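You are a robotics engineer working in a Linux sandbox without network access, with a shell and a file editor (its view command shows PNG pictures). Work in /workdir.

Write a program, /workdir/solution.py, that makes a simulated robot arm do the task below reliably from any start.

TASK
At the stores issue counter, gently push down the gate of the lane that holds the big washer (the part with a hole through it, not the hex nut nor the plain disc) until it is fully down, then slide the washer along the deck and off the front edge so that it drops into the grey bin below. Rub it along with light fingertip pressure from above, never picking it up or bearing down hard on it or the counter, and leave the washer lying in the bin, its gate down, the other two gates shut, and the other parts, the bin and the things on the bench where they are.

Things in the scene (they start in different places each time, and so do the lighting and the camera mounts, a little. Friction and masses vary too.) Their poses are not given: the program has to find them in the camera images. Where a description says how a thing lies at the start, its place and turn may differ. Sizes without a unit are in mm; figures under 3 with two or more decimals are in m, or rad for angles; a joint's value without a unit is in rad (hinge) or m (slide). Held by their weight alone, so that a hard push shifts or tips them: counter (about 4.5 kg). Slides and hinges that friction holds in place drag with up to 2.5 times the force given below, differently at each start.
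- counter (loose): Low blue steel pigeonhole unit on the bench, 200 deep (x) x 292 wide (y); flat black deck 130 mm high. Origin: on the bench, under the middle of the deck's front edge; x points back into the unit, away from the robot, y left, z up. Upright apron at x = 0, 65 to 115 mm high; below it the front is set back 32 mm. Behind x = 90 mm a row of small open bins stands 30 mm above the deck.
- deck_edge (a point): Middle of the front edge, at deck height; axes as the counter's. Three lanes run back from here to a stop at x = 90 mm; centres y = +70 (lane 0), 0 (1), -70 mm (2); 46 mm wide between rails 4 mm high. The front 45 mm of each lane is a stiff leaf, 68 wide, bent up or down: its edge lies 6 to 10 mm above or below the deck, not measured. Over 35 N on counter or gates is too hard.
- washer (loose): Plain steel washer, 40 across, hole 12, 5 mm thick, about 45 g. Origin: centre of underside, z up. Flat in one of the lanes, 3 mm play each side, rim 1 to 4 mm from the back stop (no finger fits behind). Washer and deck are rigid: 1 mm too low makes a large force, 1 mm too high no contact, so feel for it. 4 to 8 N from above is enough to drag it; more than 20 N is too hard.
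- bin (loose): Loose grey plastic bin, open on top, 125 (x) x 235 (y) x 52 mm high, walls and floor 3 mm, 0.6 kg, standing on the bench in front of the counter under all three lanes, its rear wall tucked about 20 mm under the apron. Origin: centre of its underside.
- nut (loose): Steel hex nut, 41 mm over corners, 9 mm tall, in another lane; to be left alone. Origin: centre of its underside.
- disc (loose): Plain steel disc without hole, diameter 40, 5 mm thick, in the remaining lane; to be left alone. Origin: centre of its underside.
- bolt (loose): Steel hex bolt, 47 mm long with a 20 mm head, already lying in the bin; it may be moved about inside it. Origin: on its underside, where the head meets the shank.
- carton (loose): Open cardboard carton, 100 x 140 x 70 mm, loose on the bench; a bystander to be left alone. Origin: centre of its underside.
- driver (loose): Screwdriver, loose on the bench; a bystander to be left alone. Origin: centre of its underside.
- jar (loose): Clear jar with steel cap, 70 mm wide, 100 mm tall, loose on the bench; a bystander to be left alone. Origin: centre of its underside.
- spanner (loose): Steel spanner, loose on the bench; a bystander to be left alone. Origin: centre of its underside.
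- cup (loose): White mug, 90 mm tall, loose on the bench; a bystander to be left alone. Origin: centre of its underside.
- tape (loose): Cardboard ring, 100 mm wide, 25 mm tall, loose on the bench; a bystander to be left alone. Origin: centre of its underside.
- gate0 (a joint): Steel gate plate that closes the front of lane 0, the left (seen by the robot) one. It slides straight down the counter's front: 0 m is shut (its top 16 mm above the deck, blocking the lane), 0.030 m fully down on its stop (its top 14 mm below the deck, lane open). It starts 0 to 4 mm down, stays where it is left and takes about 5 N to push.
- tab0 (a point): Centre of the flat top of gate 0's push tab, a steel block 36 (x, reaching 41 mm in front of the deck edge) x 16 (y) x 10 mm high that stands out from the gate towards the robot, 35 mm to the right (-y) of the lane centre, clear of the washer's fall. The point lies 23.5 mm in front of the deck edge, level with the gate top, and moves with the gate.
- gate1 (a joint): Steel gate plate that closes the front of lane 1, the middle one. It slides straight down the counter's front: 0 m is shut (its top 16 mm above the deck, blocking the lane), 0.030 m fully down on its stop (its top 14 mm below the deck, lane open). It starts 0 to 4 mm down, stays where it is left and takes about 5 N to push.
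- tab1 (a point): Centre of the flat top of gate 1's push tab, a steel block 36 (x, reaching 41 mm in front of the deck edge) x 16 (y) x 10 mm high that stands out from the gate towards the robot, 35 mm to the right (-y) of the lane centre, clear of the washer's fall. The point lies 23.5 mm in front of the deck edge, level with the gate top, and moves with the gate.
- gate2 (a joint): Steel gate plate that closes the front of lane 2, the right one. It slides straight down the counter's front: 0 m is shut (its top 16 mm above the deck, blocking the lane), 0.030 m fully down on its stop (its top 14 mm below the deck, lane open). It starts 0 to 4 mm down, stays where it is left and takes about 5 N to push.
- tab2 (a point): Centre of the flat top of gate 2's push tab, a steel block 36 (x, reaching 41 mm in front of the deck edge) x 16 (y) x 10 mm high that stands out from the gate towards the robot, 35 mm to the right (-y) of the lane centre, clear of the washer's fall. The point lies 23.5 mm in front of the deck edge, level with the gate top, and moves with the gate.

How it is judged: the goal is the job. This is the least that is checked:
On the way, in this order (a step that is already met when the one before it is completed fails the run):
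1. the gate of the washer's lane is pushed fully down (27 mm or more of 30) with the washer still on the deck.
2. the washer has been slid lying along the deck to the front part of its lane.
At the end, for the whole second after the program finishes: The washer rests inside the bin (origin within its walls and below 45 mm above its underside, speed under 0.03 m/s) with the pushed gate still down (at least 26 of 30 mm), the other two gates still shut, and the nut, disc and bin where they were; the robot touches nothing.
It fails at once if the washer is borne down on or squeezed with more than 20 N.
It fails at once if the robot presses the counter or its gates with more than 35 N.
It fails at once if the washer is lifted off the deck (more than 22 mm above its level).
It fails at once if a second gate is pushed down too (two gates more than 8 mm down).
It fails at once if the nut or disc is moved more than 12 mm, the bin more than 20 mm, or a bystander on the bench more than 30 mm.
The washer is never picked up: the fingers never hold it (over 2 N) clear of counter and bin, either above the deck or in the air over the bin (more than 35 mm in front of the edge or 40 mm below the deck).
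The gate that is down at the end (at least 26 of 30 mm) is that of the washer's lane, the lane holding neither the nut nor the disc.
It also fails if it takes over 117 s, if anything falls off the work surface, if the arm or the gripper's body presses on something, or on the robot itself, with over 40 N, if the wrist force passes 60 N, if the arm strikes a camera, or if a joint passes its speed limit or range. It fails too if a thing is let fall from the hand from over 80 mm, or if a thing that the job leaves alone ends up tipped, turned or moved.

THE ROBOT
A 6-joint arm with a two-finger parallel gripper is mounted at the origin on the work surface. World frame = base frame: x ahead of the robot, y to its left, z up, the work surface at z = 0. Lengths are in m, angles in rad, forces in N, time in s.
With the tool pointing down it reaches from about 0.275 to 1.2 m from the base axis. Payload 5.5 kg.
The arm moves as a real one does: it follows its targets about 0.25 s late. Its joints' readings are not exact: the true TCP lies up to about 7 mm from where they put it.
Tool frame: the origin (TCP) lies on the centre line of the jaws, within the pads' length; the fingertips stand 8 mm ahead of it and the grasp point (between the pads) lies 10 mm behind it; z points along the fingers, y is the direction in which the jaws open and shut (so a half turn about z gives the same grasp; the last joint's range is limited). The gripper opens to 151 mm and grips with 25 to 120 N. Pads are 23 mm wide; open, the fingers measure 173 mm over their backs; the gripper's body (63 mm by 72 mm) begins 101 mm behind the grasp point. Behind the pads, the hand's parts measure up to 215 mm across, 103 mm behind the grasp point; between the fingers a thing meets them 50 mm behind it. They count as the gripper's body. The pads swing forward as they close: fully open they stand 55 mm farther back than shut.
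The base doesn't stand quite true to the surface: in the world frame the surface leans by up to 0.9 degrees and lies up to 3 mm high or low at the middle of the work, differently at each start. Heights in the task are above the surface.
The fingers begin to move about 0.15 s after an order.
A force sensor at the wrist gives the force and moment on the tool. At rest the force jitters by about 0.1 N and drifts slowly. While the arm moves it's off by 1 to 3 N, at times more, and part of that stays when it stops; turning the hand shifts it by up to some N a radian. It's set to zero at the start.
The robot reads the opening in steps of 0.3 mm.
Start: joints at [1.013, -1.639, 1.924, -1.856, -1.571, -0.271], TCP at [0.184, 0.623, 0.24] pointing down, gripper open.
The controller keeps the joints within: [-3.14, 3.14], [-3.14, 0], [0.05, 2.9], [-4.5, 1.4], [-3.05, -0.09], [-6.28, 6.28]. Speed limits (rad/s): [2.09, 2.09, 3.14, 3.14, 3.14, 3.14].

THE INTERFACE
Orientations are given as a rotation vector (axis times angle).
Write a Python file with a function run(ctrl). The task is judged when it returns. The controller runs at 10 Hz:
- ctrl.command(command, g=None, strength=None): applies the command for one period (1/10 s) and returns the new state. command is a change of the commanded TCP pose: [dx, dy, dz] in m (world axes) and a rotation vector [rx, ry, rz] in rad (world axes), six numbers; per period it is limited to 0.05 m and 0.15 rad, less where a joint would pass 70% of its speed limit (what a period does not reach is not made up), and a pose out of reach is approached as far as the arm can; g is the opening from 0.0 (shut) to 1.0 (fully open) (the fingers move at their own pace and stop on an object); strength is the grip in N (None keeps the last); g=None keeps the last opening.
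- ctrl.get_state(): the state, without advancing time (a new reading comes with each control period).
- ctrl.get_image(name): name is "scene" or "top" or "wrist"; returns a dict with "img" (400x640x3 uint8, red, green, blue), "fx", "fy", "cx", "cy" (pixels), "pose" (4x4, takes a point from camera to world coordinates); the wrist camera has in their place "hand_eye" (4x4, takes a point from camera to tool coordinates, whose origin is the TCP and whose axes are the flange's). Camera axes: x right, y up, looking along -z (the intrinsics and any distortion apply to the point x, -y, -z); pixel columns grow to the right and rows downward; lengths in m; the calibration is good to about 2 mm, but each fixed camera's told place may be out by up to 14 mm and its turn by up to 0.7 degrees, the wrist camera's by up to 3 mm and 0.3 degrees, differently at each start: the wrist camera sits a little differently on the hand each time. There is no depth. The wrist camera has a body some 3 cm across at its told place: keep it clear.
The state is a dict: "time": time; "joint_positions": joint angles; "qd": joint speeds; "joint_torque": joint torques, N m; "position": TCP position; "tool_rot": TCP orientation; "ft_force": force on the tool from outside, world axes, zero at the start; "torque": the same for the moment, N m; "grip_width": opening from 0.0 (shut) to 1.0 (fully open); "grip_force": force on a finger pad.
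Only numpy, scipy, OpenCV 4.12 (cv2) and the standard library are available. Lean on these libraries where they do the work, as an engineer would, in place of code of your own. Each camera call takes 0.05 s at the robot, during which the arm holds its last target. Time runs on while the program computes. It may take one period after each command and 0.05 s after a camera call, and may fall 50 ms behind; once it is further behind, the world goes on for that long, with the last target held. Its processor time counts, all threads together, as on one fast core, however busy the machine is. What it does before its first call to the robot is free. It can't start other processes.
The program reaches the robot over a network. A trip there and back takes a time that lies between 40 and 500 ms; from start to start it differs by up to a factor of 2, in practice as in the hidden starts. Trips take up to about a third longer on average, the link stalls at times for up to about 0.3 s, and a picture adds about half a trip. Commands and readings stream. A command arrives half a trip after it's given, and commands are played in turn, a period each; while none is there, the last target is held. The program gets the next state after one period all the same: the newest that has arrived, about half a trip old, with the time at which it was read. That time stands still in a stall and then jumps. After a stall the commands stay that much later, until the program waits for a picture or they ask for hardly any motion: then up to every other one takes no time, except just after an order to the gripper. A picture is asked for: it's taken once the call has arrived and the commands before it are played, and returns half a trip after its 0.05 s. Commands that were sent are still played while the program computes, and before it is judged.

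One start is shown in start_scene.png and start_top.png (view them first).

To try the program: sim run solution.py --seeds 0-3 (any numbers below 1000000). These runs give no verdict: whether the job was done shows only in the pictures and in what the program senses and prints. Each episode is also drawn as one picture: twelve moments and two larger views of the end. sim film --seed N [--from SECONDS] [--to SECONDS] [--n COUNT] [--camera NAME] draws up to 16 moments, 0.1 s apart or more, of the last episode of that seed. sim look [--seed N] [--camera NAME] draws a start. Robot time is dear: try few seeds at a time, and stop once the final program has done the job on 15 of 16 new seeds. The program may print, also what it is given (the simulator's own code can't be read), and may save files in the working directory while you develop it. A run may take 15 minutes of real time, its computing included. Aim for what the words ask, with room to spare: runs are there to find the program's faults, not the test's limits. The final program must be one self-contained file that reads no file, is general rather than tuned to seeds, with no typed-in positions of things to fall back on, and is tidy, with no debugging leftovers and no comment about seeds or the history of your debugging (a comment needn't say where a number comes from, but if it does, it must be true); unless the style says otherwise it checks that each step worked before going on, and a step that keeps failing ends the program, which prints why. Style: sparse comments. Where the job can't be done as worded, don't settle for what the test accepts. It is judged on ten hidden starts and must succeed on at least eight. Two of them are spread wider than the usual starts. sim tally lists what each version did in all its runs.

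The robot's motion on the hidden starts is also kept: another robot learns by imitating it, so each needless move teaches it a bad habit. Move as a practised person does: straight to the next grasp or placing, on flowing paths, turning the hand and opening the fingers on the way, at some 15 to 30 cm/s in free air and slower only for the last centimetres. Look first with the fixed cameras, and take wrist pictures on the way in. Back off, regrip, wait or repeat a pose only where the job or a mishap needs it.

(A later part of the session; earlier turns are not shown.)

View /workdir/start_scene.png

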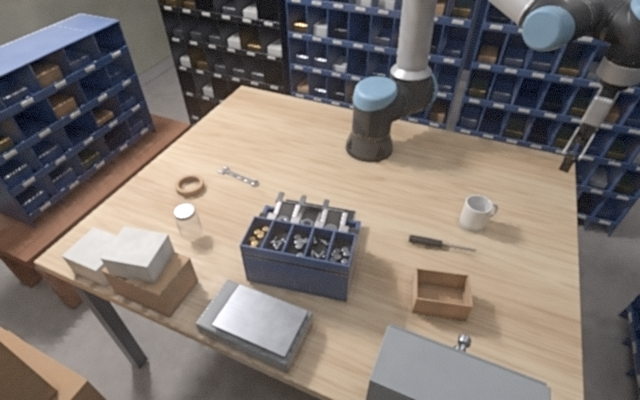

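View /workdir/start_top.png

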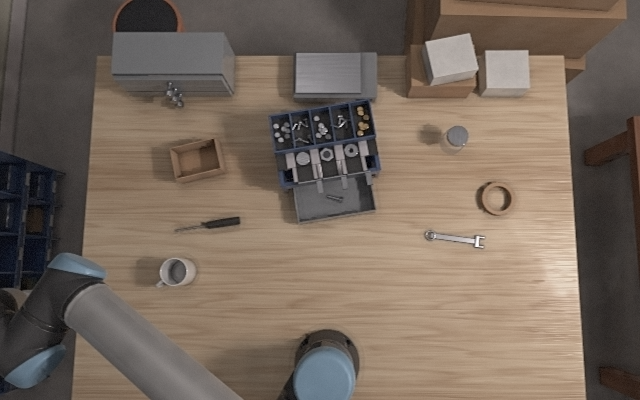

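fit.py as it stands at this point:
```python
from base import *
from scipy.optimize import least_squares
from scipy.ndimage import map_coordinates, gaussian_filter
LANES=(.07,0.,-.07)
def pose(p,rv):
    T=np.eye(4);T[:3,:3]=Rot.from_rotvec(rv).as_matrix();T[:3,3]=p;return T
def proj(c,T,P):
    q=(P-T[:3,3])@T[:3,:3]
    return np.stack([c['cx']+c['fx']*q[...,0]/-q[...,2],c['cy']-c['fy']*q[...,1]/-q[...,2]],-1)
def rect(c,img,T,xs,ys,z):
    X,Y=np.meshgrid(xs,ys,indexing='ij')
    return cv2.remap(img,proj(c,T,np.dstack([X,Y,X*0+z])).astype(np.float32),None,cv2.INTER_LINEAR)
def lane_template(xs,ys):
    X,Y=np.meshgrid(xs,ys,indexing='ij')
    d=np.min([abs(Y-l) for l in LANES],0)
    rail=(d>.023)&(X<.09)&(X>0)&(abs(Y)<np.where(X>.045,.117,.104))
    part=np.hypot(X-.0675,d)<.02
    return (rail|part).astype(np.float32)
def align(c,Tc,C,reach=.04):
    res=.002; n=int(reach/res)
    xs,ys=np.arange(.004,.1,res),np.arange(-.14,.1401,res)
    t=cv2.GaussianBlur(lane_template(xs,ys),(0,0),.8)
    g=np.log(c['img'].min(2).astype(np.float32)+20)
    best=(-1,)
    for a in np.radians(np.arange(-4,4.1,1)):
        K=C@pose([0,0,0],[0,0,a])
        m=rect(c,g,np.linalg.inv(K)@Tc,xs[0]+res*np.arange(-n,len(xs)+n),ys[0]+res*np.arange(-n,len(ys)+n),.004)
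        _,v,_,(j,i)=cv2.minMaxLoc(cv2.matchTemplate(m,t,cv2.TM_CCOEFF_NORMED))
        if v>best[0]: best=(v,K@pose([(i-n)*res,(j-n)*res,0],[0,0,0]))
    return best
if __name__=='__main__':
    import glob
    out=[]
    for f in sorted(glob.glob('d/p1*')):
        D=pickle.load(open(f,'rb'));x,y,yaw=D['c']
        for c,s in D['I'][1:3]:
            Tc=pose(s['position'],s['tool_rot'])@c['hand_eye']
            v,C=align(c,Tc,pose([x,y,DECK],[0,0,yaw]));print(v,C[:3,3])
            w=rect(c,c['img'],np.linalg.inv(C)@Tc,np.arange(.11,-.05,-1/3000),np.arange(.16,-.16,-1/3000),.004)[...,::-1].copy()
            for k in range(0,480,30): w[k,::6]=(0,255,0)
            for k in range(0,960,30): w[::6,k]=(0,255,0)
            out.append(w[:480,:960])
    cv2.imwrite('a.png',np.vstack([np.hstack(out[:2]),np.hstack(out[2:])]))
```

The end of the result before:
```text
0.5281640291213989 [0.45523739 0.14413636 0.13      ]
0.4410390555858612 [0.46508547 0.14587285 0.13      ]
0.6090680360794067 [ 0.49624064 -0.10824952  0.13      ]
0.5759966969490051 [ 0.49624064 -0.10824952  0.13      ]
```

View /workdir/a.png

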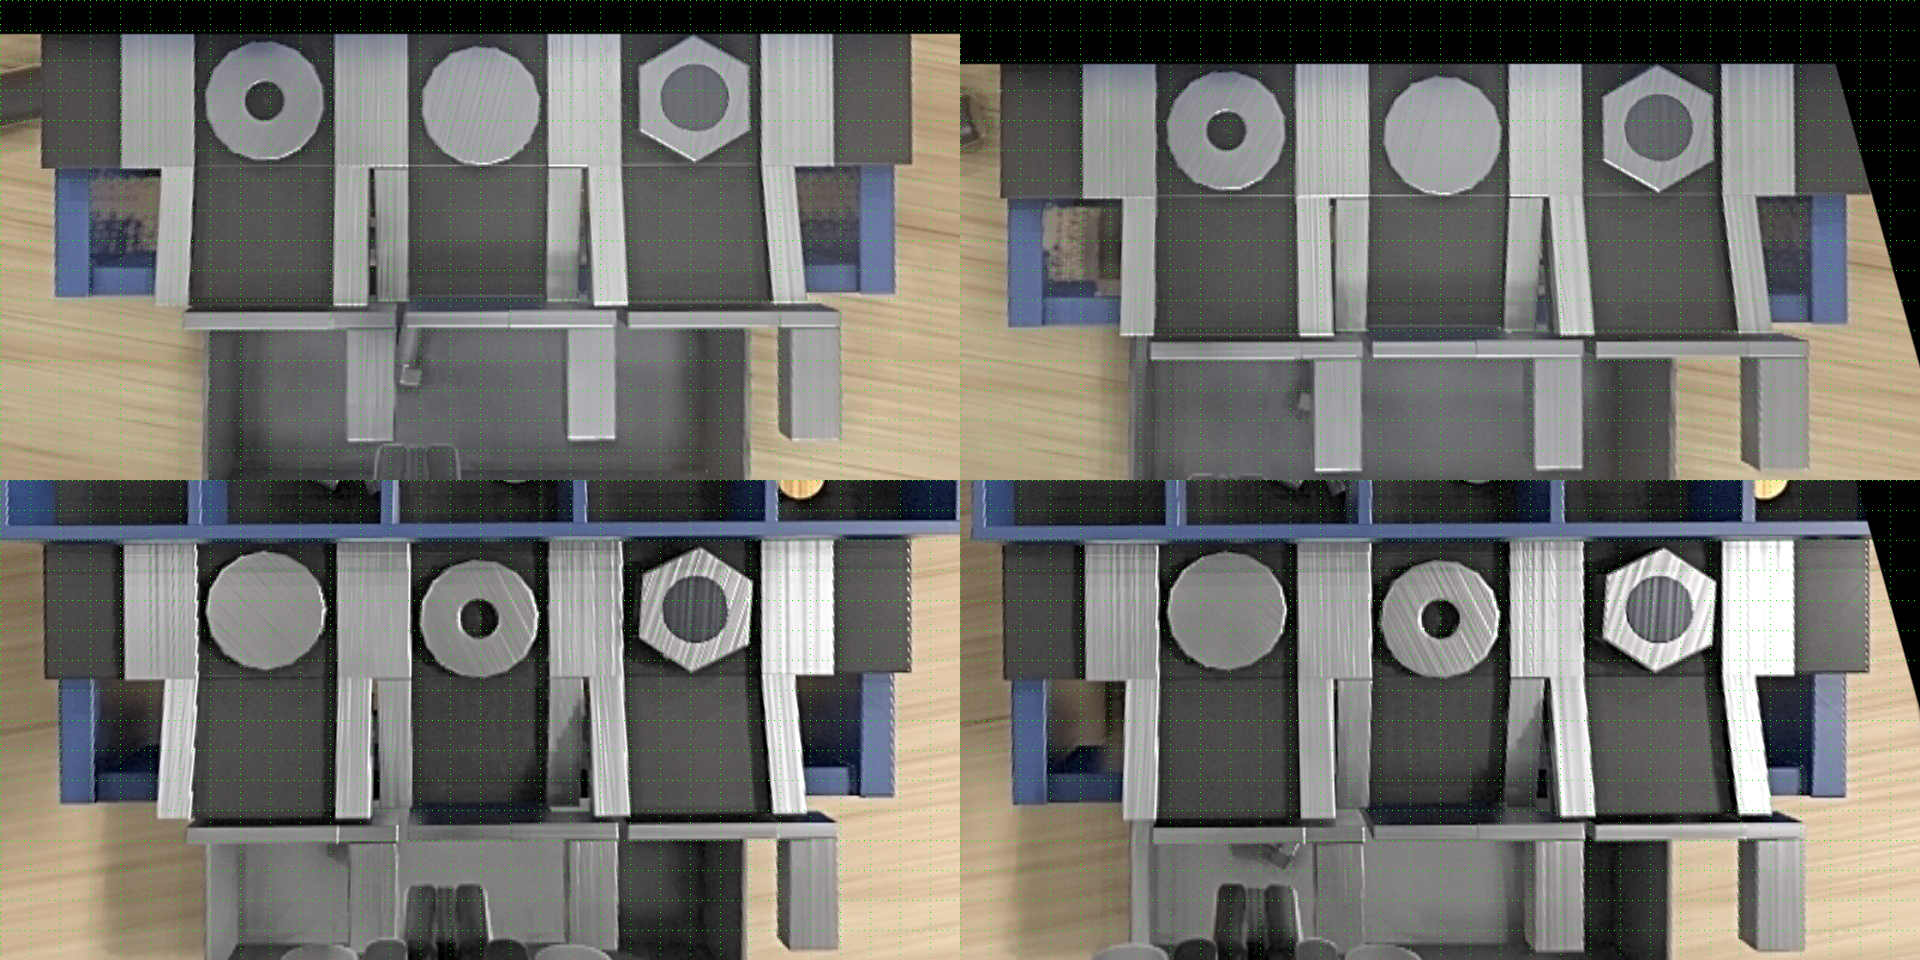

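```bash
cd /workdir; cat > fit2.py <<'E'
from fit import *
def edge_points(segs,n=9):
    u=np.linspace(0,1,n)[:,None]
    P=np.vstack([np.add(a,u*np.subtract(b,a)) for a,b,_ in segs])
    N=np.repeat([d for _,_,d in segs],n,0).astype(float)
    return P,N
def find_edges(c,g,T,P,N,reach):
    t=np.arange(-reach,reach,.0002)
    uv=proj(c,T,P[:,None]+t[:,None]*N[:,None])
    prof=map_coordinates(g,[uv[...,1],uv[...,0]],order=1,cval=np.nan)
    d=np.gradient(gaussian_filter(prof,(0,2)),axis=1)
    ok=np.isfinite(d).all(1); d=np.nan_to_num(d)
    w=np.clip(d-.6*d.max(1,keepdims=True),0,None)*(abs(t-t[d.argmax(1)][:,None])<.0012)
    ok&=d.max(1)>.02
    off=(w*t).sum(1)/(w.sum(1)+1e-12)
    return proj(c,T,P+off[:,None]*N),ok
def gaps(c,T,P,N,uv):
    a=proj(c,T,P); along=proj(c,T,P+.001*np.cross(N,[0,0,1]))-a
    along/=np.linalg.norm(along,axis=1,keepdims=True)
    return (uv-a)[:,0]*along[:,1]-(uv-a)[:,1]*along[:,0]
def deck_edges():
    S=[]
    for s in (1,-1):
        for l in LANES: S.append(((.048,l+s*.023,.004),(.082,l+s*.023,.004),(0,s,0)))
        S.append(((.048,s*.117,.004),(.082,s*.117,.004),(0,-s,0)))
        S.append(((.048,s*.146,0),(.082,s*.146,0),(0,s,0)))
        S.append(((.045,s*.107,.004),(.045,s*.115,.004),(1,0,0)))
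    for y in (-.105,-.035,.035,.105): S.append(((.09,y-.008,.03),(.09,y+.008,.03),(-1,0,0)))
    return edge_points(S)
def refine(c,Tc,C):
    g=np.log(c['img'][...,0].astype(float)+20)
    P,N=deck_edges()
    for reach in (.007,.004,.0025):
        uv,ok=find_edges(c,g,np.linalg.inv(C)@Tc,P,N,reach)
        mv=lambda q:C@pose(q[:3],[0,0,q[3]])
        r=least_squares(lambda q:gaps(c,np.linalg.inv(mv(q))@Tc,P[ok],N[ok],uv[ok]),np.zeros(4),loss='soft_l1',f_scale=.5,x_scale=[1,1,1,10])
        C=mv(r.x)
    e=np.full(len(P),np.nan);e[ok]=r.fun
    return C,e
def leaf(c,T,l):
    g=np.log(c['img'][...,0].astype(float)+20)
    P,N=edge_points([((.006,l+s*.023,.004),(.041,l+s*.023,.004),(0,s,0)) for s in (1,-1)],24)
    uv,ok=find_edges(c,g,T,P,N,.006)
    def f(q):
        Q=P+np.outer((.045-P[:,0])/.045,[0,0,q[0]])+N*np.repeat(q[1:],24)[:,None]
        return gaps(c,T,Q[ok],N[ok],uv[ok])
    r=least_squares(f,np.zeros(3),loss='soft_l1',f_scale=.3,x_scale=.001)
    return r.x[0]
def parts(c,T):
    res=.001; k=np.arange(-22,23)*res; r=np.hypot(*np.meshgrid(k,k))
    g=c['img'].mean(2).astype(np.float32); out=[]
    t=cv2.GaussianBlur(((r>.006)&(r<.02)).astype(np.float32),(0,0),.7)
    for l in LANES:
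        w=np.arange(-28,29)*res
        m=rect(c,g,T,.0675+w,l+w,.005)
        sc=cv2.matchTemplate(m,t,cv2.TM_CCOEFF_NORMED,mask=(r<.0225).astype(np.float32))
        _,v,_,(j,i)=cv2.minMaxLoc(sc)
        p=m[i:i+45,j:j+45]; a,b,d=[np.median(p[(r>=lo)&(r<hi)]) for lo,hi in ((0,.004),(.0075,.0095),(.013,.017))]
        out.append((v,(b-a)/d,.0675+(i-6)*res,l+(j-6)*res))
    return np.array(out)
if __name__=='__main__':
    import glob
    np.set_printoptions(precision=4,suppress=True,linewidth=200)
    for f in sorted(glob.glob('d/p1*')):
        D=pickle.load(open(f,'rb'));x,y,yaw=D['c']
        for c,s in D['I'][0:3]:
            Tc=pose(s['position'],s['tool_rot'])@c['hand_eye'];t0=time.time()
            v,C=align(c,Tc,pose([x,y,DECK],[0,0,yaw]))
            C,e=refine(c,Tc,C);T=np.linalg.inv(C)@Tc
            print(v,C[:3,3],np.degrees(np.arctan2(C[1,0],C[0,0])),np.array([leaf(c,T,l) for l in LANES])*1e3,time.time()-t0)
            print(np.nanmedian(e.reshape(-1,9),1).round(2)); print(parts(c,T).ravel())
E
python3 fit2.py 2>&1 | grep -v -i warn
```

```text
  print(np.nanmedian(e.reshape(-1,9),1).round(2)); print(parts(c,T).ravel())
0.7196973562240601 [0.4646 0.1469 0.1336] 10.23723943287417 [ 7.5773 -7.8841  8.4326] 0.268918514251709
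[ 0.07 -0.07 -0.15 -0.27 -0.8  -0.91 -0.04  0.07  0.3   0.04 -1.07 -1.01 -0.03 -0.28 -0.6  -0.08]
[ 0.9029  0.6006  0.0665  0.07    0.7249  0.0025  0.0645 -0.001   0.6679 -0.01    0.0665 -0.07  ]
0.5281640291213989 [0.4474 0.1439 0.134 ] 10.016932175006703 [ 4.5857 -0.7945 -2.8408] 0.2576019763946533
[ 0.33 -0.18 -0.2  -0.25 -1.01  0.09 -0.02  0.03  0.24  0.22 -1.7   0.09   nan   nan   nan   nan]
[ 0.1762  0.0729  0.0615  0.07    0.1757 -0.0009  0.0735  0.      0.1071  0.0678  0.0615 -0.07  ]
0.4410390555858612 [0.4643 0.1468 0.1335] 10.241077474141875 [ 3.3757 -7.0159  8.4145] 0.23525357246398926
[ 0.14  0.   -0.29 -0.45 -0.68 -0.03 -0.36  0.06  0.04  0.1    nan  0.06   nan   nan   nan   nan]
[ 0.9014  0.6041  0.0665  0.07    0.7087 -0.0057  0.0645 -0.001   0.6508 -0.0104  0.0675 -0.071 ]
0.6307550668716431 [ 0.4996 -0.1089  0.1322] -9.662493506245331 [ 7.9056 -9.164   9.568 ] 0.2386488914489746
[-0.26 -0.55 -0.79 -0.59 -0.05   nan -0.23 -0.33  0.02 -0.21 -1.73   nan -0.    0.07 -0.2   0.08]
[ 0.7507 -0.0076  0.0635  0.07    0.8503  0.7226  0.0615  0.      0.6556 -0.0231  0.0635 -0.071 ]
0.6090680360794067 [ 0.4997 -0.1089  0.1324] -9.630187831859256 [  8.4833 -10.8236   8.477 ] 0.20633745193481445
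[-0.15 -0.72 -0.9  -0.69 -0.07   nan -0.16 -0.29  0.17 -0.11 -1.79   nan -0.01  0.01  0.04 -0.03]
[ 0.7445 -0.0135  0.0635  0.07    0.8539  0.7372  0.0615  0.      0.6511 -0.0246  0.0635 -0.071 ]
0.5759966969490051 [ 0.4997 -0.1087  0.1322] -9.661847611884408 [ 8.2424 -9.0885  8.447 ] 0.25966548919677734
[-0.11 -0.65 -0.8  -0.65 -0.11   nan -0.38 -0.06  0.15  0.09 -1.62   nan  0.1  -0.1  -0.09  0.12]
[ 0.7409 -0.0092  0.0635  0.07    0.8424  0.8504  0.0615  0.      0.6306  0.0032  0.0635 -0.071 ]
```

```bash
cd /workdir; python3 - <<'E'
s=open('fit2.py').read()
s=s.replace("    for y in (-.105,-.035,.035,.105): S.append(((.09,y-.008,.03),(.09,y+.008,.03),(-1,0,0)))\n","        S.append(((0,s*.122,-.015),(0,s*.142,-.015),(-1,0,0)))\n")
open('fit2.py','w').write(s)
s=open('fit.py').read()
s=s.replace("g=np.log(c['img'].min(2).astype(np.float32)+20)","g=np.log(c['img'][...,0].astype(np.float32)+20)")
s=s.replace("None,cv2.INTER_LINEAR)\ndef lane","None,cv2.INTER_LINEAR,borderMode=cv2.BORDER_REPLICATE)\ndef lane")
open('fit.py','w').write(s)
E
python3 fit2.py 2>&1 | grep -v -i warn
```

```text
  print(np.nanmedian(e.reshape(-1,9),1).round(2)); print(parts(c,T).ravel())
0.7060012817382812 [0.464  0.1468 0.1334] 10.243901332461656 [ 7.7253 -7.8768  8.3546] 0.21551823616027832
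[ 0.18 -0.03 -0.2  -0.33 -0.63  0.01 -0.01 -0.08  0.09  0.41 -0.07 -0.93 -0.11  0.05]
[ 0.903   0.6022  0.0665  0.07    0.7238 -0.0008  0.0645 -0.001   0.6687 -0.0078  0.0665 -0.07  ]
0.6740932464599609 [0.4642 0.1466 0.1336] 10.215303589478093 [ 7.5131 -5.819   8.4221] 0.20761394500732422
[ 0.25 -0.15 -0.24 -0.36 -0.77  0.03 -0.12 -0.14  0.1   0.38 -0.01 -1.31 -0.01 -0.11]
[ 0.904   0.604   0.0665  0.07    0.7308  0.0026  0.0655 -0.001   0.669  -0.0062  0.0675 -0.071 ]
0.6752095818519592 [0.4643 0.1468 0.1335] 10.227411615523469 [ 3.3401 -6.9675  8.4329] 0.21001219749450684
[ 0.13  0.   -0.29 -0.44 -0.69 -0.02 -0.14 -0.36  0.06  0.05  0.11   nan  0.14 -0.02]
[ 0.9003  0.6045  0.0665  0.07    0.7082 -0.006   0.0655 -0.001   0.6465 -0.0117  0.0675 -0.071 ]
0.6246392726898193 [ 0.4955 -0.1083  0.1322] -9.55973856891351 [  8.308  -11.6149   8.3747] 0.20592284202575684
[-0.28 -0.51 -0.77 -0.6  -0.05  0.23  0.2  -0.28 -0.34  0.04 -0.22 -2.13  0.01  0.1 ]
[ 0.7486 -0.0073  0.0675  0.07    0.9077  0.7129  0.0645  0.      0.6548 -0.0198  0.0675 -0.071 ]
0.6040065288543701 [ 0.4957 -0.1083  0.1324] -9.56245235181328 [  8.3154 -12.099    8.3931] 0.20074248313903809
[-0.16 -0.71 -0.84 -0.65 -0.07  0.09  0.06 -0.09 -0.26  0.18 -0.15 -1.76  0.01 -0.13]
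[ 0.7435 -0.0118  0.0675  0.07    0.9052  0.7137  0.0645  0.      0.6504 -0.0246  0.0675 -0.071 ]
0.5652205348014832 [ 0.4954 -0.1081  0.1322] -9.532441574629742 [ 8.1139 -9.6583  8.1391] 0.21578097343444824
[-0.16 -0.63 -0.87 -0.65 -0.04  0.11  0.08 -0.37  0.04  0.15  0.03 -1.56 -0.1  -0.47]
[ 0.7333 -0.007   0.0675  0.07    0.8929  0.8509  0.0645  0.      0.6331 -0.      0.0675 -0.071 ]
```

```bash
cd /workdir; (cat base.py; sed -n '2,/^if __name__/p' fit.py | sed '$d';  sed -n '2,/^if __name__/p' fit2.py | sed '$d') > lib.py; cp lib.py p2.py; cat >> p2.py <<'E'
def run(ctrl):
    top=ctrl.get_image('top'); v,x,y,yaw=coarse(top)
    s=ctrl.get_state(); p=s['position'].copy(); R=Rot.from_rotvec(s['tool_rot']); L=[]; I=[]; tag='look'
    C=pose([x,y,DECK],[0,0,yaw]); W=lambda *q:C[:3,:3]@(np.array(q)+[0,0,.008])+C[:3,3]
    loc=lambda q:C[:3,:3].T@(q-C[:3,3])-[0,0,.008]
    def step(d,r=(0,0,0)):
        nonlocal p,s
        s=ctrl.command(np.r_[d,r],g=0.); p=p+d; L.append((tag,loc(p),loc(s['position']),C[:3,:3].T@s['ft_force'],C[:3,:3].T@s['torque'],s)); return s['ft_force'][2]
    def go(q,T,hold=0):
        nonlocal R
        Rg=Rot.from_matrix(C[:3,:3])*Rot.from_rotvec([np.pi,0,0])
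        n=int(T*10); d=q-p; r=(Rg*R.inv()).as_rotvec(); u=np.linspace(0,1,n+1); w=np.diff(u**3*(10-15*u+6*u*u))
        for k in list(w)+[0]*hold: step(d*k,r*k)
        R=Rg
    def pic():
        c=ctrl.get_image('wrist'); I.append((c,ctrl.get_state())); return I[-1]
    def hold(n): return np.mean([step(np.zeros(3)) for _ in range(n)][-3:])
    try:
        go(W(0,.08,.10),3.5,4); c,st=pic()
        Tc=pose(st['position'],st['tool_rot'])@c['hand_eye']
        v,C=align(c,Tc,C); C,e=refine(c,Tc,C); T=np.linalg.inv(C)@Tc
        pr=parts(c,T); k=pr[:,1].argmax(); l=LANES[k]; rise=leaf(c,T,l); print(C[:3,3],pr,rise)
        tag='tab'; go(W(-.027,l-.035,.024),1.5,7); f0=hold(3)
        tag='push'
        while loc(p)[2]>-.022:
            f=step(np.array([0,0,-.001 if loc(p)[2]>-.006 else -.0002]))-f0
            if f>15: break
        hold(8)
        tag='up'; go(W(-.027,l-.035,.03),1); tag='over'; go(W(pr[k,2],pr[k,3],.03),1); go(W(pr[k,2],pr[k,3],.011),.7,7); f0=hold(3); pic()
        tag='touch'
        while loc(p)[2]>-.003:
            if step(np.array([0,0,-.0001]))-f0>2: break
        f=hold(10)-f0
        tag='steps'
        while f<9 and loc(p)[2]>-.003:
            step(np.array([0,0,-.0002])); f=hold(8)-f0
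        tag='drag'
        while loc(p)[0]>-.018:
            xx=loc(p)[0]; v=.0003
            m=rise/.045
            ff=(m*(xx<.064)*(.79 if xx>.025 else 1)*(xx>.0115) if m>0 else m*(xx<.0335))*v
            f=step(C[:3,:3]@[-v,0,ff+np.clip((f-7)*4e-6,-1e-4*(xx>-.005),3e-4)])-f0
            if f>19: break
        hold(5); pic()
        tag='out'; go(W(loc(p)[0],l,.05),1); go(W(-.1,l,.1),1.5,5); pic()
    finally:
        pickle.dump(dict(top=top,L=L,I=I,C=C),open('d/p2_%d.pkl'%(time.time()*1000),'wb'))
E
sim run p2.py --seeds 1-1
cat > t3.py <<'E'
import numpy as np,pickle,glob,cv2,sys
np.set_printoptions(precision=2,suppress=True,linewidth=200,floatmode='fixed')
D=pickle.load(open(sorted(glob.glob('d/p2*'))[-1],'rb'))
for i,(t,c,m,f,q,s) in enumerate(D['L']):
    if t in('push','touch','steps') or t=='drag' and i%3==0: print(t[:2],'%.2f'%s['time'],c[[0,2]]*1e3,m[[0,2]]*1e3,f.round(1),'%.2f'%q[1])
I=[c['img'][...,::-1] for c,s in D['I']]
cv2.imwrite('a.png',np.vstack([np.hstack(I[:2]),np.hstack(I[2:])]))
E
python3 t3.py
```

View /workdir/a.png

```text
seed 1: ran (60.8 s)
  peaks (forces smoothed over 0.04 s; joint_speed as a share of its limit): {'wrist_N': 32.53, 'joint_speed': 0.23}
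  printed:
    [0.46395458 0.14676704 0.13301624] [[ 0.91066593  0.60686082  0.0675      0.07      ]
     [ 0.71814966 -0.00359918  0.0655     -0.001     ]
     [ 0.64579982 -0.01399089  0.0665     -0.071     ]] 0.006253964568912702
seed 1 drawn, picture: /workdir/pics/film_4_1.png
1 run
pu 6.97 [-27.00  23.00] [-27.01  24.01] [-0.60  0.50  0.00] 0.00
pu 7.08 [-27.00  22.00] [-27.01  24.02] [-0.40  0.60  0.10] -0.01
pu 7.17 [-27.00  21.00] [-27.02  23.87] [-0.50  0.70 -0.00] -0.01
pu 7.28 [-27.00  20.00] [-27.00  23.42] [-0.50  0.10 -0.10] 0.01
pu 7.38 [-27.00  19.00] [-27.00  22.70] [-0.70  0.30  0.30] -0.01
pu 7.47 [-27.00  18.00] [-27.03  21.83] [-0.60  0.40  0.50] -0.00
pu 7.58 [-27.00  17.00] [-27.01  20.92] [-0.70  0.30  0.30] -0.01
pu 7.67 [-27.00  16.00] [-27.02  19.94] [-0.30 -0.10  0.20] -0.00
pu 7.78 [-27.00  15.00] [-27.00  18.97] [-0.10  0.10  0.60] -0.02
pu 7.88 [-27.00  14.00] [-27.01  17.97] [-0.00  0.30  0.20] -0.00
pu 7.97 [-27.00  13.00] [-27.01  16.95] [0.10 0.00 0.50] -0.01
pu 8.07 [-27.00  12.00] [-27.00  15.96] [-0.40  0.40  0.60] -0.02
pu 8.18 [-27.00  11.00] [-26.97  15.10] [-2.10  0.20  4.40] 0.86
pu 8.28 [-27.00  10.00] [-26.98  14.10] [-2.70  0.30  4.20] 0.89
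pu 8.38 [-27.00   9.00] [-26.97  13.12] [-2.50  0.00  4.60] 0.90
pu 8.47 [-27.00   8.00] [-26.97  12.13] [-2.40  0.20  3.70] 0.92
pu 8.57 [-27.00   7.00] [-26.98  11.11] [-2.40  0.20  3.90] 0.92
pu 8.68 [-27.00   6.00] [-26.98  10.10] [-2.80  0.20  3.80] 0.93
pu 8.78 [-27.00   5.00] [-26.99   9.09] [-2.50  0.30  3.80] 0.93
pu 8.88 [-27.00   4.00] [-26.99   8.10] [-2.80  0.20  4.20] 0.94
pu 8.97 [-27.00   3.00] [-26.97   7.12] [-3.00  0.20  3.80] 0.95
pu 9.07 [-27.00   2.00] [-27.00   6.10] [-2.70  0.00  3.80] 0.96
pu 9.18 [-27.00   1.00] [-27.02   5.09] [-2.40 -0.00  4.10] 0.97
pu 9.28 [-27.00  -0.00] [-27.01   4.09] [-2.60  0.40  4.00] 0.98
pu 9.38 [-27.00  -1.00] [-26.99   3.09] [-3.00 -0.10  4.00] 0.99
pu 9.47 [-27.00  -2.00] [-27.01   2.10] [-2.70  0.10  3.80] 0.99
pu 9.57 [-27.00  -3.00] [-27.01   1.09] [-2.50  0.60  4.40] 1.00
pu 9.68 [-27.00  -4.00] [-27.02   0.07] [-2.30  0.20  4.00] 1.02
pu 9.78 [-27.00  -5.00] [-27.02  -0.94] [-3.00  0.20  4.50] 1.02
pu 9.88 [-27.00  -6.00] [-27.02  -1.91] [-2.90  0.20  4.20] 1.03
pu 9.97 [-27.00  -6.20] [-27.02  -2.93] [-3.10  0.20  3.60] 1.04
pu 10.07 [-27.00  -6.40] [-27.02  -3.92] [-2.60 -0.00  4.00] 1.04
pu 10.18 [-27.00  -6.60] [-27.04  -4.84] [-2.50  0.10  4.20] 1.00
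pu 10.28 [-27.00  -6.80] [-27.03  -5.46] [-2.50 -0.40  3.80] 1.01
pu 10.38 [-27.00  -7.00] [-27.04  -5.89] [-2.50 -0.10  3.90] 1.02
pu 10.47 [-27.00  -7.20] [-27.03  -6.21] [-2.40 -0.10  3.80] 1.03
pu 10.57 [-27.00  -7.40] [-27.03  -6.46] [-2.60  0.10  3.90] 1.04
pu 10.68 [-27.00  -7.60] [-27.04  -6.70] [-2.60 -0.00  3.90] 1.04
pu 10.78 [-27.00  -7.80] [-27.05  -6.90] [-2.60  0.10  3.80] 1.04
pu 10.88 [-27.00  -8.00] [-27.04  -7.11] [-2.40  0.10  3.90] 1.05
pu 10.97 [-27.00  -8.20] [-27.05  -7.32] [-2.30 -0.00  4.10] 1.04
pu 11.07 [-27.00  -8.40] [-27.03  -7.50] [-2.40  0.10  4.00] 1.05
pu 11.18 [-27.00  -8.60] [-27.02  -7.71] [-2.40 -0.00  3.80] 1.06
pu 11.28 [-27.00  -8.80] [-27.04  -7.91] [-2.50  0.10  3.70] 1.05
pu 11.38 [-27.00  -9.00] [-27.04  -8.12] [-2.20 -0.00  3.90] 1.05
pu 11.47 [-27.00  -9.20] [-27.04  -8.31] [-2.40 -0.30  3.70] 1.05
pu 11.57 [-27.00  -9.40] [-27.04  -8.51] [-2.40 -0.20  3.80] 1.06
pu 11.68 [-27.00  -9.60] [-27.03  -8.71] [-2.50 -0.40  3.70] 1.06
pu 11.78 [-27.00  -9.80] [-27.05  -8.92] [-2.40 -0.10  3.60] 1.06
pu 11.88 [-27.00 -10.00] [-27.05  -9.12] [-2.60 -0.20  3.80] 1.07
pu 11.97 [-27.00 -10.20] [-27.04  -9.32] [-2.60 -0.50  3.70] 1.06
pu 12.07 [-27.00 -10.40] [-27.05  -9.53] [-2.40 -0.30  3.50] 1.06
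pu 12.18 [-27.00 -10.60] [-27.05  -9.73] [-2.70 -0.30  3.70] 1.06
pu 12.28 [-27.00 -10.80] [-27.03  -9.91] [-2.60 -0.30  3.70] 1.07
pu 12.38 [-27.00 -11.00] [-27.05 -10.13] [-2.70 -0.40  3.70] 1.06
pu 12.47 [-27.00 -11.20] [-27.05 -10.32] [-2.80 -0.30  4.00] 1.06
pu 12.57 [-27.00 -11.40] [-27.04 -10.51] [-2.70 -0.10  4.20] 1.07
pu 12.68 [-27.00 -11.60] [-27.05 -10.72] [-2.60  0.00  4.40] 1.06
pu 12.78 [-27.00 -11.80] [-27.04 -10.91] [-2.90 -0.00  4.20] 1.07
pu 12.88 [-27.00 -12.00] [-27.04 -11.11] [-2.70  0.00  4.00] 1.08
pu 12.97 [-27.00 -12.20] [-27.04 -11.31] [-2.70 -0.10  4.10] 1.07
pu 13.07 [-27.00 -12.40] [-27.05 -11.53] [-2.80  0.10  4.10] 1.07
pu 13.18 [-27.00 -12.60] [-27.05 -11.72] [-2.80  0.00  4.20] 1.07
pu 13.28 [-27.00 -12.80] [-27.07 -11.93] [-2.80  0.00  4.10] 1.08
pu 13.38 [-27.00 -13.00] [-27.04 -12.12] [-2.70  0.10  4.20] 1.08
pu 13.47 [-27.00 -13.20] [-27.07 -12.35] [-2.90 -0.10  4.30] 1.08
pu 13.57 [-27.00 -13.40] [-27.01 -12.45] [-4.90 -0.00  8.20] 1.94
pu 13.68 [-27.00 -13.60] [-26.99 -12.53] [-6.90 -0.00 11.60] 2.80
pu 13.78 [-27.00 -13.80] [-26.98 -12.62] [-8.90  0.20 15.10] 3.65
pu 13.88 [-27.00 -13.80] [-26.95 -12.71] [-11.00   0.10  18.70] 4.49
pu 13.97 [-27.00 -13.80] [-26.90 -12.75] [-13.00   0.10  22.30] 5.34
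pu 14.07 [-27.00 -13.80] [-26.88 -12.83] [-14.90   0.40  25.10] 6.04
pu 14.18 [-27.00 -13.80] [-26.87 -12.87] [-15.90   0.30  26.70] 6.45
pu 14.28 [-27.00 -13.80] [-26.84 -12.88] [-16.40   0.40  27.40] 6.64
pu 14.38 [-27.00 -13.80] [-26.84 -12.88] [-16.70   0.40  27.90] 6.74
pu 14.47 [-27.00 -13.80] [-26.84 -12.88] [-16.80   0.40  27.90] 6.80
pu 14.57 [-27.00 -13.80] [-26.87 -12.91] [-16.90   0.40  28.10] 6.82
to 18.66 [67.50 10.90] [67.49 11.02] [-0.20  0.50  0.20] -0.00
to 18.76 [67.50 10.80] [67.49 11.01] [-0.30  0.40  0.20] -0.00
to 18.86 [67.50 10.70] [67.49 10.99] [-0.30  0.40  0.30] -0.02
to 18.96 [67.50 10.60] [67.47 10.91] [-0.10  0.30  0.20] -0.01
to 19.06 [67.50 10.50] [67.47 10.84] [-0.30  0.40  0.20] -0.01
to 19.16 [67.50 10.40] [67.47 10.77] [-0.30  0.20  0.10] -0.01
to 19.26 [67.50 10.30] [67.50 10.69] [-0.20  0.10  0.20] -0.01
to 19.36 [67.50 10.20] [67.47 10.58] [-0.20  0.30  0.10] -0.01
to 19.46 [67.50 10.10] [67.50 10.50] [-0.00  0.10  0.20] -0.01
to 19.56 [67.50 10.00] [67.48 10.38] [-0.10  0.10  0.10] -0.01
to 19.66 [67.50  9.90] [67.47 10.29] [-0.40  0.10  0.30] -0.01
to 19.76 [67.50  9.80] [67.49 10.20] [-0.20  0.10  0.20] -0.00
to 19.86 [67.50  9.70] [67.48 10.08] [-0.30  0.00  0.10] -0.00
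to 19.96 [67.50  9.60] [67.47  9.98] [-0.30  0.10  0.20] -0.00
to 20.06 [67.50  9.50] [67.48  9.88] [-0.50  0.20  0.20] -0.01
to 20.16 [67.50  9.40] [67.49  9.80] [-0.40  0.20  0.10] -0.00
to 20.26 [67.50  9.30] [67.49  9.69] [-0.40  0.10  0.00] -0.00
to 20.36 [67.50  9.20] [67.48  9.59] [-0.50  0.20 -0.00] -0.01
to 20.46 [67.50  9.10] [67.47  9.47] [-0.20  0.10 -0.20] -0.01
to 20.56 [67.50  9.00] [67.47  9.38] [-0.40 -0.10 -0.10] -0.01
to 20.66 [67.50  8.90] [67.49  9.29] [-0.40 -0.30  0.00] -0.01
to 20.76 [67.50  8.80] [67.47  9.18] [-0.40 -0.20  0.20] 0.00
to 20.86 [67.50  8.70] [67.49  9.08] [-0.40 -0.30  0.00] -0.01
to 20.96 [67.50  8.60] [67.50  9.01] [-0.40 -0.10 -0.00] -0.01
to 21.06 [67.50  8.50] [67.49  8.89] [-0.40 -0.20  0.20] -0.00
to 21.16 [67.50  8.40] [67.48  8.79] [-0.30 -0.30 -0.00] -0.00
to 21.26 [67.50  8.30] [67.48  8.68] [-0.20 -0.20 -0.00] -0.00
to 21.36 [67.50  8.20] [67.48  8.58] [-0.20 -0.20 -0.10] -0.01
to 21.46 [67.50  8.10] [67.49  8.49] [-0.40 -0.10  0.20] -0.01
to 21.56 [67.50  8.00] [67.49  8.38] [-0.20 -0.20  0.20] -0.01
to 21.66 [67.50  7.90] [67.49  8.30] [-0.20 -0.10  0.20] -0.01
to 21.76 [67.50  7.80] [67.48  8.18] [-0.30 -0.00  0.30] 0.00
to 21.86 [67.50  7.70] [67.49  8.11] [-0.20  0.00  0.40] -0.02
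to 21.96 [67.50  7.60] [67.50  8.01] [-0.30 -0.10  0.20] -0.01
to 22.06 [67.50  7.50] [67.48  7.87] [-0.30 -0.10  0.00] -0.01
to 22.16 [67.50  7.40] [67.48  7.79] [-0.20 -0.10  0.10] -0.01
to 22.26 [67.50  7.30] [67.48  7.69] [-0.10  0.00  0.20] -0.01
to 22.36 [67.50  7.20] [67.49  7.58] [-0.20 -0.10  0.20] -0.01
to 22.46 [67.50  7.10] [67.49  7.50] [-0.20 -0.20  0.20] -0.01
to 22.56 [67.50  7.00] [67.48  7.38] [-0.10 -0.20  0.40] -0.01
to 22.66 [67.50  6.90] [67.47  7.28] [-0.30 -0.00  0.40] -0.01
to 22.76 [67.50  6.80] [67.48  7.19] [-0.20 -0.10  0.40] -0.02
to 22.86 [67.50  6.70] [67.49  7.08] [-0.10  0.10  0.50] -0.02
to 22.96 [67.50  6.60] [67.49  7.00] [-0.20  0.20  0.50] 0.00
to 23.06 [67.50  6.50] [67.47  6.89] [-0.30  0.30  0.30] -0.01
to 23.16 [67.50  6.40] [67.49  6.79] [-0.10  0.10  0.50] -0.01
to 23.26 [67.50  6.30] [67.48  6.69] [-0.00  0.20  0.30] -0.01
to 23.36 [67.50  6.20] [67.49  6.59] [-0.20  0.30  0.50] -0.01
to 23.46 [67.50  6.10] [67.49  6.50] [-0.20  0.30  0.40] -0.02
to 23.56 [67.50  6.00] [67.49  6.40] [-0.20  0.30  0.40] -0.01
to 23.66 [67.50  5.90] [67.48  6.29] [-0.20  0.10  0.40] -0.01
to 23.76 [67.50  5.80] [67.47  6.18] [-0.10  0.30  0.50] -0.02
to 23.86 [67.50  5.70] [67.47  6.08] [-0.20  0.30  0.40] -0.01
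to 23.96 [67.50  5.60] [67.50  6.02] [-0.30  0.20  1.50] 0.17
to 24.06 [67.50  5.50] [67.57  6.00] [-0.80  0.30  2.50] 0.29
to 24.16 [67.50  5.50] [67.61  5.96] [-1.20  0.20  3.80] 0.40
to 24.26 [67.50  5.50] [67.69  5.98] [-1.30  0.30  4.90] 0.52
to 24.36 [67.50  5.50] [67.71  5.92] [-1.50  0.20  5.60] 0.59
to 24.46 [67.50  5.50] [67.78  5.96] [-1.70  0.30  6.10] 0.64
to 24.56 [67.50  5.50] [67.79  5.94] [-1.70  0.40  6.20] 0.66
to 24.66 [67.50  5.50] [67.79  5.92] [-1.80  0.30  6.40] 0.71
to 24.76 [67.50  5.50] [67.78  5.91] [-1.80  0.40  6.60] 0.73
to 24.86 [67.50  5.50] [67.78  5.93] [-1.90  0.30  6.70] 0.75
to 24.96 [67.50  5.50] [67.78  5.91] [-1.70  0.40  6.80] 0.75
to 25.06 [67.50  5.50] [67.79  5.92] [-1.90  0.50  6.50] 0.76
st 25.16 [67.50  5.30] [67.80  5.94] [-1.90  0.30  6.60] 0.75
st 25.26 [67.50  5.30] [67.79  5.93] [-1.90  0.30  6.70] 0.75
st 25.36 [67.50  5.30] [67.82  5.94] [-1.80  0.50  6.90] 0.73
st 25.46 [67.50  5.30] [67.85  5.89] [-2.10  0.30  7.80] 0.82
st 25.56 [67.50  5.30] [67.89  5.89] [-2.10  0.30  8.20] 0.86
st 25.66 [67.50  5.30] [67.90  5.88] [-2.20  0.40  8.50] 0.88
st 25.76 [67.50  5.30] [67.90  5.88] [-2.30  0.30  8.80] 0.94
st 25.86 [67.50  5.30] [67.91  5.90] [-2.40  0.40  8.70] 0.96
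st 25.96 [67.50  5.30] [67.89  5.87] [-2.40  0.40  8.80] 0.97
st 26.06 [67.50  5.10] [67.94  5.90] [-2.20  0.40  8.80] 0.98
st 26.16 [67.50  5.10] [67.91  5.88] [-2.30  0.30  8.80] 0.98
st 26.26 [67.50  5.10] [67.92  5.88] [-2.20  0.40  9.20] 0.99
st 26.36 [67.50  5.10] [67.97  5.86] [-2.40  0.40 10.00] 1.04
st 26.46 [67.50  5.10] [68.01  5.86] [-2.50  0.30 10.60] 1.09
st 26.56 [67.50  5.10] [68.04  5.87] [-2.70  0.30 10.60] 1.11
st 26.66 [67.50  5.10] [68.04  5.87] [-2.70  0.30 10.90] 1.18
st 26.76 [67.50  5.10] [68.03  5.85] [-2.90  0.40 11.00] 1.20
st 26.86 [67.50  5.10] [68.04  5.86] [-2.80  0.40 11.10] 1.22
dr 26.96 [67.20  5.12] [68.03  5.84] [-2.90  0.30 11.10] 1.22
dr 27.26 [66.30  5.16] [67.99  5.89] [-0.00  0.20  8.20] 0.02
dr 27.56 [65.40  5.16] [67.34  5.88] [ 1.80 -0.00  6.40] -0.64
dr 27.86 [64.50  5.15] [66.46  5.89] [1.70 0.30 6.50] -0.65
dr 28.16 [63.60  5.17] [65.59  5.92] [1.90 0.40 6.50] -0.66
dr 28.46 [62.70  5.26] [64.68  5.91] [ 2.00 -0.10  6.40] -0.66
dr 28.76 [61.80  5.35] [63.75  5.95] [2.10 0.00 5.50] -0.72
dr 29.06 [60.90  5.42] [62.81  5.98] [2.50 0.20 4.70] -0.84
dr 29.36 [60.00  5.49] [61.96  6.12] [2.60 0.30 5.10] -0.88
dr 29.66 [59.10  5.57] [61.09  6.21] [2.90 0.30 5.40] -0.91
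dr 29.96 [58.20  5.65] [60.23  6.31] [2.80 0.30 5.60] -0.94
dr 30.26 [57.30  5.73] [59.34  6.39] [2.50 0.30 5.90] -0.98
dr 30.56 [56.40  5.81] [58.47  6.52] [2.90 0.60 6.20] -1.01
dr 30.86 [55.50  5.90] [57.61  6.62] [2.90 0.50 6.50] -1.05
dr 31.16 [54.60  5.99] [56.73  6.76] [2.90 0.40 6.30] -1.07
dr 31.46 [53.70  6.08] [55.86  6.85] [2.90 0.30 7.00] -1.10
dr 31.76 [52.80  6.18] [54.96  6.95] [2.90 0.30 6.90] -1.13
dr 32.06 [51.90  6.27] [54.10  7.07] [2.90 0.30 7.00] -1.16
dr 32.36 [51.00  6.37] [53.20  7.16] [2.60 0.40 7.50] -1.17
dr 32.66 [50.10  6.47] [52.33  7.30] [2.80 0.20 7.60] -1.20
dr 32.96 [49.20  6.58] [51.44  7.40] [2.80 0.40 7.80] -1.22
dr 33.26 [48.30  6.68] [50.58  7.54] [3.00 0.20 8.10] -1.23
dr 33.56 [47.40  6.79] [49.66  7.62] [2.60 0.50 7.80] -1.25
dr 33.86 [46.50  6.90] [48.79  7.76] [3.00 0.40 7.80] -1.26
dr 34.16 [45.60  7.01] [47.90  7.89] [3.10 0.10 7.90] -1.28
dr 34.46 [44.70  7.12] [47.02  8.01] [3.10 0.00 8.20] -1.30
dr 34.76 [43.80  7.23] [46.13  8.14] [ 3.00 -0.30  8.30] -1.31
dr 35.06 [42.90  7.34] [45.26  8.27] [ 3.50 -0.00  8.30] -1.33
dr 35.36 [42.00  7.45] [44.35  8.36] [3.40 0.20 8.40] -1.35
dr 35.66 [41.10  7.57] [43.47  8.49] [3.20 0.10 8.60] -1.35
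dr 35.96 [40.20  7.69] [42.57  8.62] [3.30 0.10 9.20] -1.37
dr 36.26 [39.30  7.81] [41.68  8.75] [3.20 0.40 9.00] -1.37
dr 36.56 [38.40  7.93] [40.79  8.87] [3.30 0.30 8.50] -1.38
dr 36.86 [37.50  8.04] [39.90  8.99] [ 3.40 -0.10  8.60] -1.39
dr 37.16 [36.60  8.16] [39.01  9.13] [3.50 0.00 8.90] -1.41
dr 37.46 [35.70  8.28] [38.12  9.24] [3.90 0.00 8.90] -1.41
dr 37.76 [34.80  8.40] [37.22  9.36] [ 4.00 -0.10  8.60] -1.41
dr 38.06 [33.90  8.52] [36.34  9.50] [3.80 0.40 8.60] -1.43
dr 38.36 [33.00  8.63] [35.44  9.62] [ 4.30 -0.10  9.10] -1.45
dr 38.66 [32.10  8.75] [34.56  9.77] [4.20 0.10 9.00] -1.46
dr 38.96 [31.20  8.87] [33.67  9.89] [4.30 0.10 9.10] -1.48
dr 39.26 [30.30  9.00] [32.78 10.02] [4.10 0.40 9.50] -1.48
dr 39.56 [29.40  9.12] [31.88 10.13] [3.90 0.00 9.50] -1.49
dr 39.86 [28.50  9.25] [30.97 10.25] [3.80 0.20 9.40] -1.51
dr 40.16 [27.60  9.37] [30.09 10.40] [4.00 0.50 9.60] -1.51
dr 40.46 [26.70  9.50] [29.20 10.53] [3.90 0.20 9.50] -1.55
dr 40.76 [25.80  9.62] [28.33 10.68] [4.20 0.40 9.50] -1.57
dr 41.06 [24.90  9.75] [27.42 10.80] [4.50 0.60 9.60] -1.61
dr 41.36 [24.00  9.91] [26.56 10.96] [ 4.60  0.30 10.00] -1.65
dr 41.66 [23.10 10.07] [25.66 11.11] [4.20 0.50 9.50] -1.64
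dr 41.96 [22.20 10.22] [24.77 11.26] [ 4.20  0.30 10.00] -1.66
dr 42.26 [21.30 10.38] [23.88 11.44] [ 4.30  0.30 10.10] -1.64
dr 42.56 [20.40 10.54] [22.95 11.57] [4.10 0.50 9.70] -1.65
dr 42.86 [19.50 10.70] [22.04 11.73] [3.90 0.10 9.40] -1.64
dr 43.16 [18.60 10.85] [21.15 11.88] [3.80 0.20 9.60] -1.64
dr 43.46 [17.70 11.00] [20.27 12.06] [3.90 0.40 9.50] -1.64
dr 43.76 [16.80 11.15] [19.35 12.19] [4.20 0.10 9.50] -1.64
dr 44.06 [15.90 11.31] [18.45 12.35] [ 4.30 -0.20  9.60] -1.64
dr 44.36 [15.00 11.46] [17.56 12.51] [ 4.30 -0.00  9.50] -1.63
dr 44.66 [14.10 11.61] [16.64 12.63] [4.30 0.10 9.00] -1.63
dr 44.96 [13.20 11.76] [15.73 12.79] [ 4.40 -0.20  9.10] -1.62
dr 45.26 [12.30 11.91] [14.83 12.93] [ 4.20 -0.00  9.50] -1.62
dr 45.56 [11.40 12.06] [13.86 13.04] [ 3.80 -0.20 10.00] -1.31
dr 45.86 [10.50 12.09] [12.91 13.16] [ 2.80 -0.20  9.90] -1.07
dr 46.16 [ 9.60 12.12] [11.97 13.22] [ 2.40  0.00 10.00] -1.00
dr 46.46 [ 8.70 12.16] [11.06 13.24] [ 2.30  0.20 10.10] -0.97
dr 46.76 [ 7.80 12.19] [10.16 13.26] [ 2.30 -0.20  9.80] -0.96
dr 47.06 [ 6.90 12.22] [ 9.22 13.26] [2.40 0.10 9.90] -0.95
dr 47.36 [ 6.00 12.25] [ 8.32 13.30] [ 2.20 -0.10  9.60] -0.93
dr 47.66 [ 5.10 12.28] [ 7.38 13.29] [ 2.20 -0.30  9.50] -0.92
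dr 47.96 [ 4.20 12.31] [ 6.45 13.29] [ 2.50 -0.10  9.30] -0.90
dr 48.26 [ 3.30 12.33] [ 5.54 13.31] [ 2.30 -0.10  9.30] -0.89
dr 48.56 [ 2.40 12.36] [ 4.62 13.31] [ 2.60 -0.10  9.00] -0.89
dr 48.86 [ 1.50 12.38] [ 3.70 13.31] [2.40 0.10 8.80] -0.88
dr 49.16 [ 0.60 12.40] [ 2.79 13.32] [ 2.60 -0.40  8.70] -0.94
dr 49.46 [-0.30 12.41] [ 1.85 13.30] [ 2.10 -0.20  8.20] -0.83
dr 49.76 [-1.20 12.43] [ 0.93 13.30] [ 2.00 -0.50  8.50] -0.87
dr 50.06 [-2.10 12.44] [ 0.02 13.32] [ 1.90 -0.20  8.40] -0.82
dr 50.36 [-3.00 12.46] [-0.88 13.33] [ 1.70 -0.30  8.50] -0.84
dr 50.66 [-3.90 12.47] [-1.78 13.34] [ 1.90 -0.20  8.50] -0.84
dr 50.96 [-4.80 12.49] [-2.71 13.33] [ 2.10 -0.10  8.40] -0.84
dr 51.26 [-5.70 12.50] [-3.63 13.34] [1.90 0.20 7.60] -0.82
dr 51.56 [-6.60 12.50] [-4.53 13.34] [1.70 0.00 7.60] -0.81
dr 51.86 [-7.50 12.51] [-5.43 13.35] [1.60 0.00 8.00] -0.75
dr 52.16 [-8.40 12.52] [-6.36 13.35] [1.50 0.20 8.10] -0.67
dr 52.46 [-9.30 12.53] [-7.29 13.35] [0.50 0.10 8.80] -0.33
dr 52.76 [-10.20  12.55] [-8.33 13.28] [-0.90  0.30  9.00] 0.23
dr 53.06 [-11.10  12.57] [-9.48 13.12] [-2.70  0.20  8.40] 0.86
dr 53.36 [-12.00  12.58] [-10.70  12.84] [-3.40 -0.10  5.80] 1.20
dr 53.66 [-12.90  12.58] [-11.81  12.59] [-2.40  0.10  2.00] 0.83
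dr 53.96 [-13.80  12.58] [-12.72  12.51] [-0.80  0.10  0.10] 0.21
dr 54.26 [-14.70  12.58] [-13.54  12.56] [-0.50  0.40  0.10] -0.00
dr 54.56 [-15.60  12.58] [-14.43  12.57] [-0.60  0.20 -0.00] -0.01
dr 54.86 [-16.50  12.58] [-15.34  12.56] [-0.10  0.00 -0.00] -0.01
dr 55.16 [-17.40  12.58] [-16.22  12.58] [-0.20  0.50 -0.10] 0.00
dr 55.46 [-18.00  12.58] [-17.12  12.59] [-0.10  0.50 -0.10] -0.01
dr 55.76 [-18.00  12.58] [-17.85  12.59] [-0.10  0.60  0.00] -0.01
```

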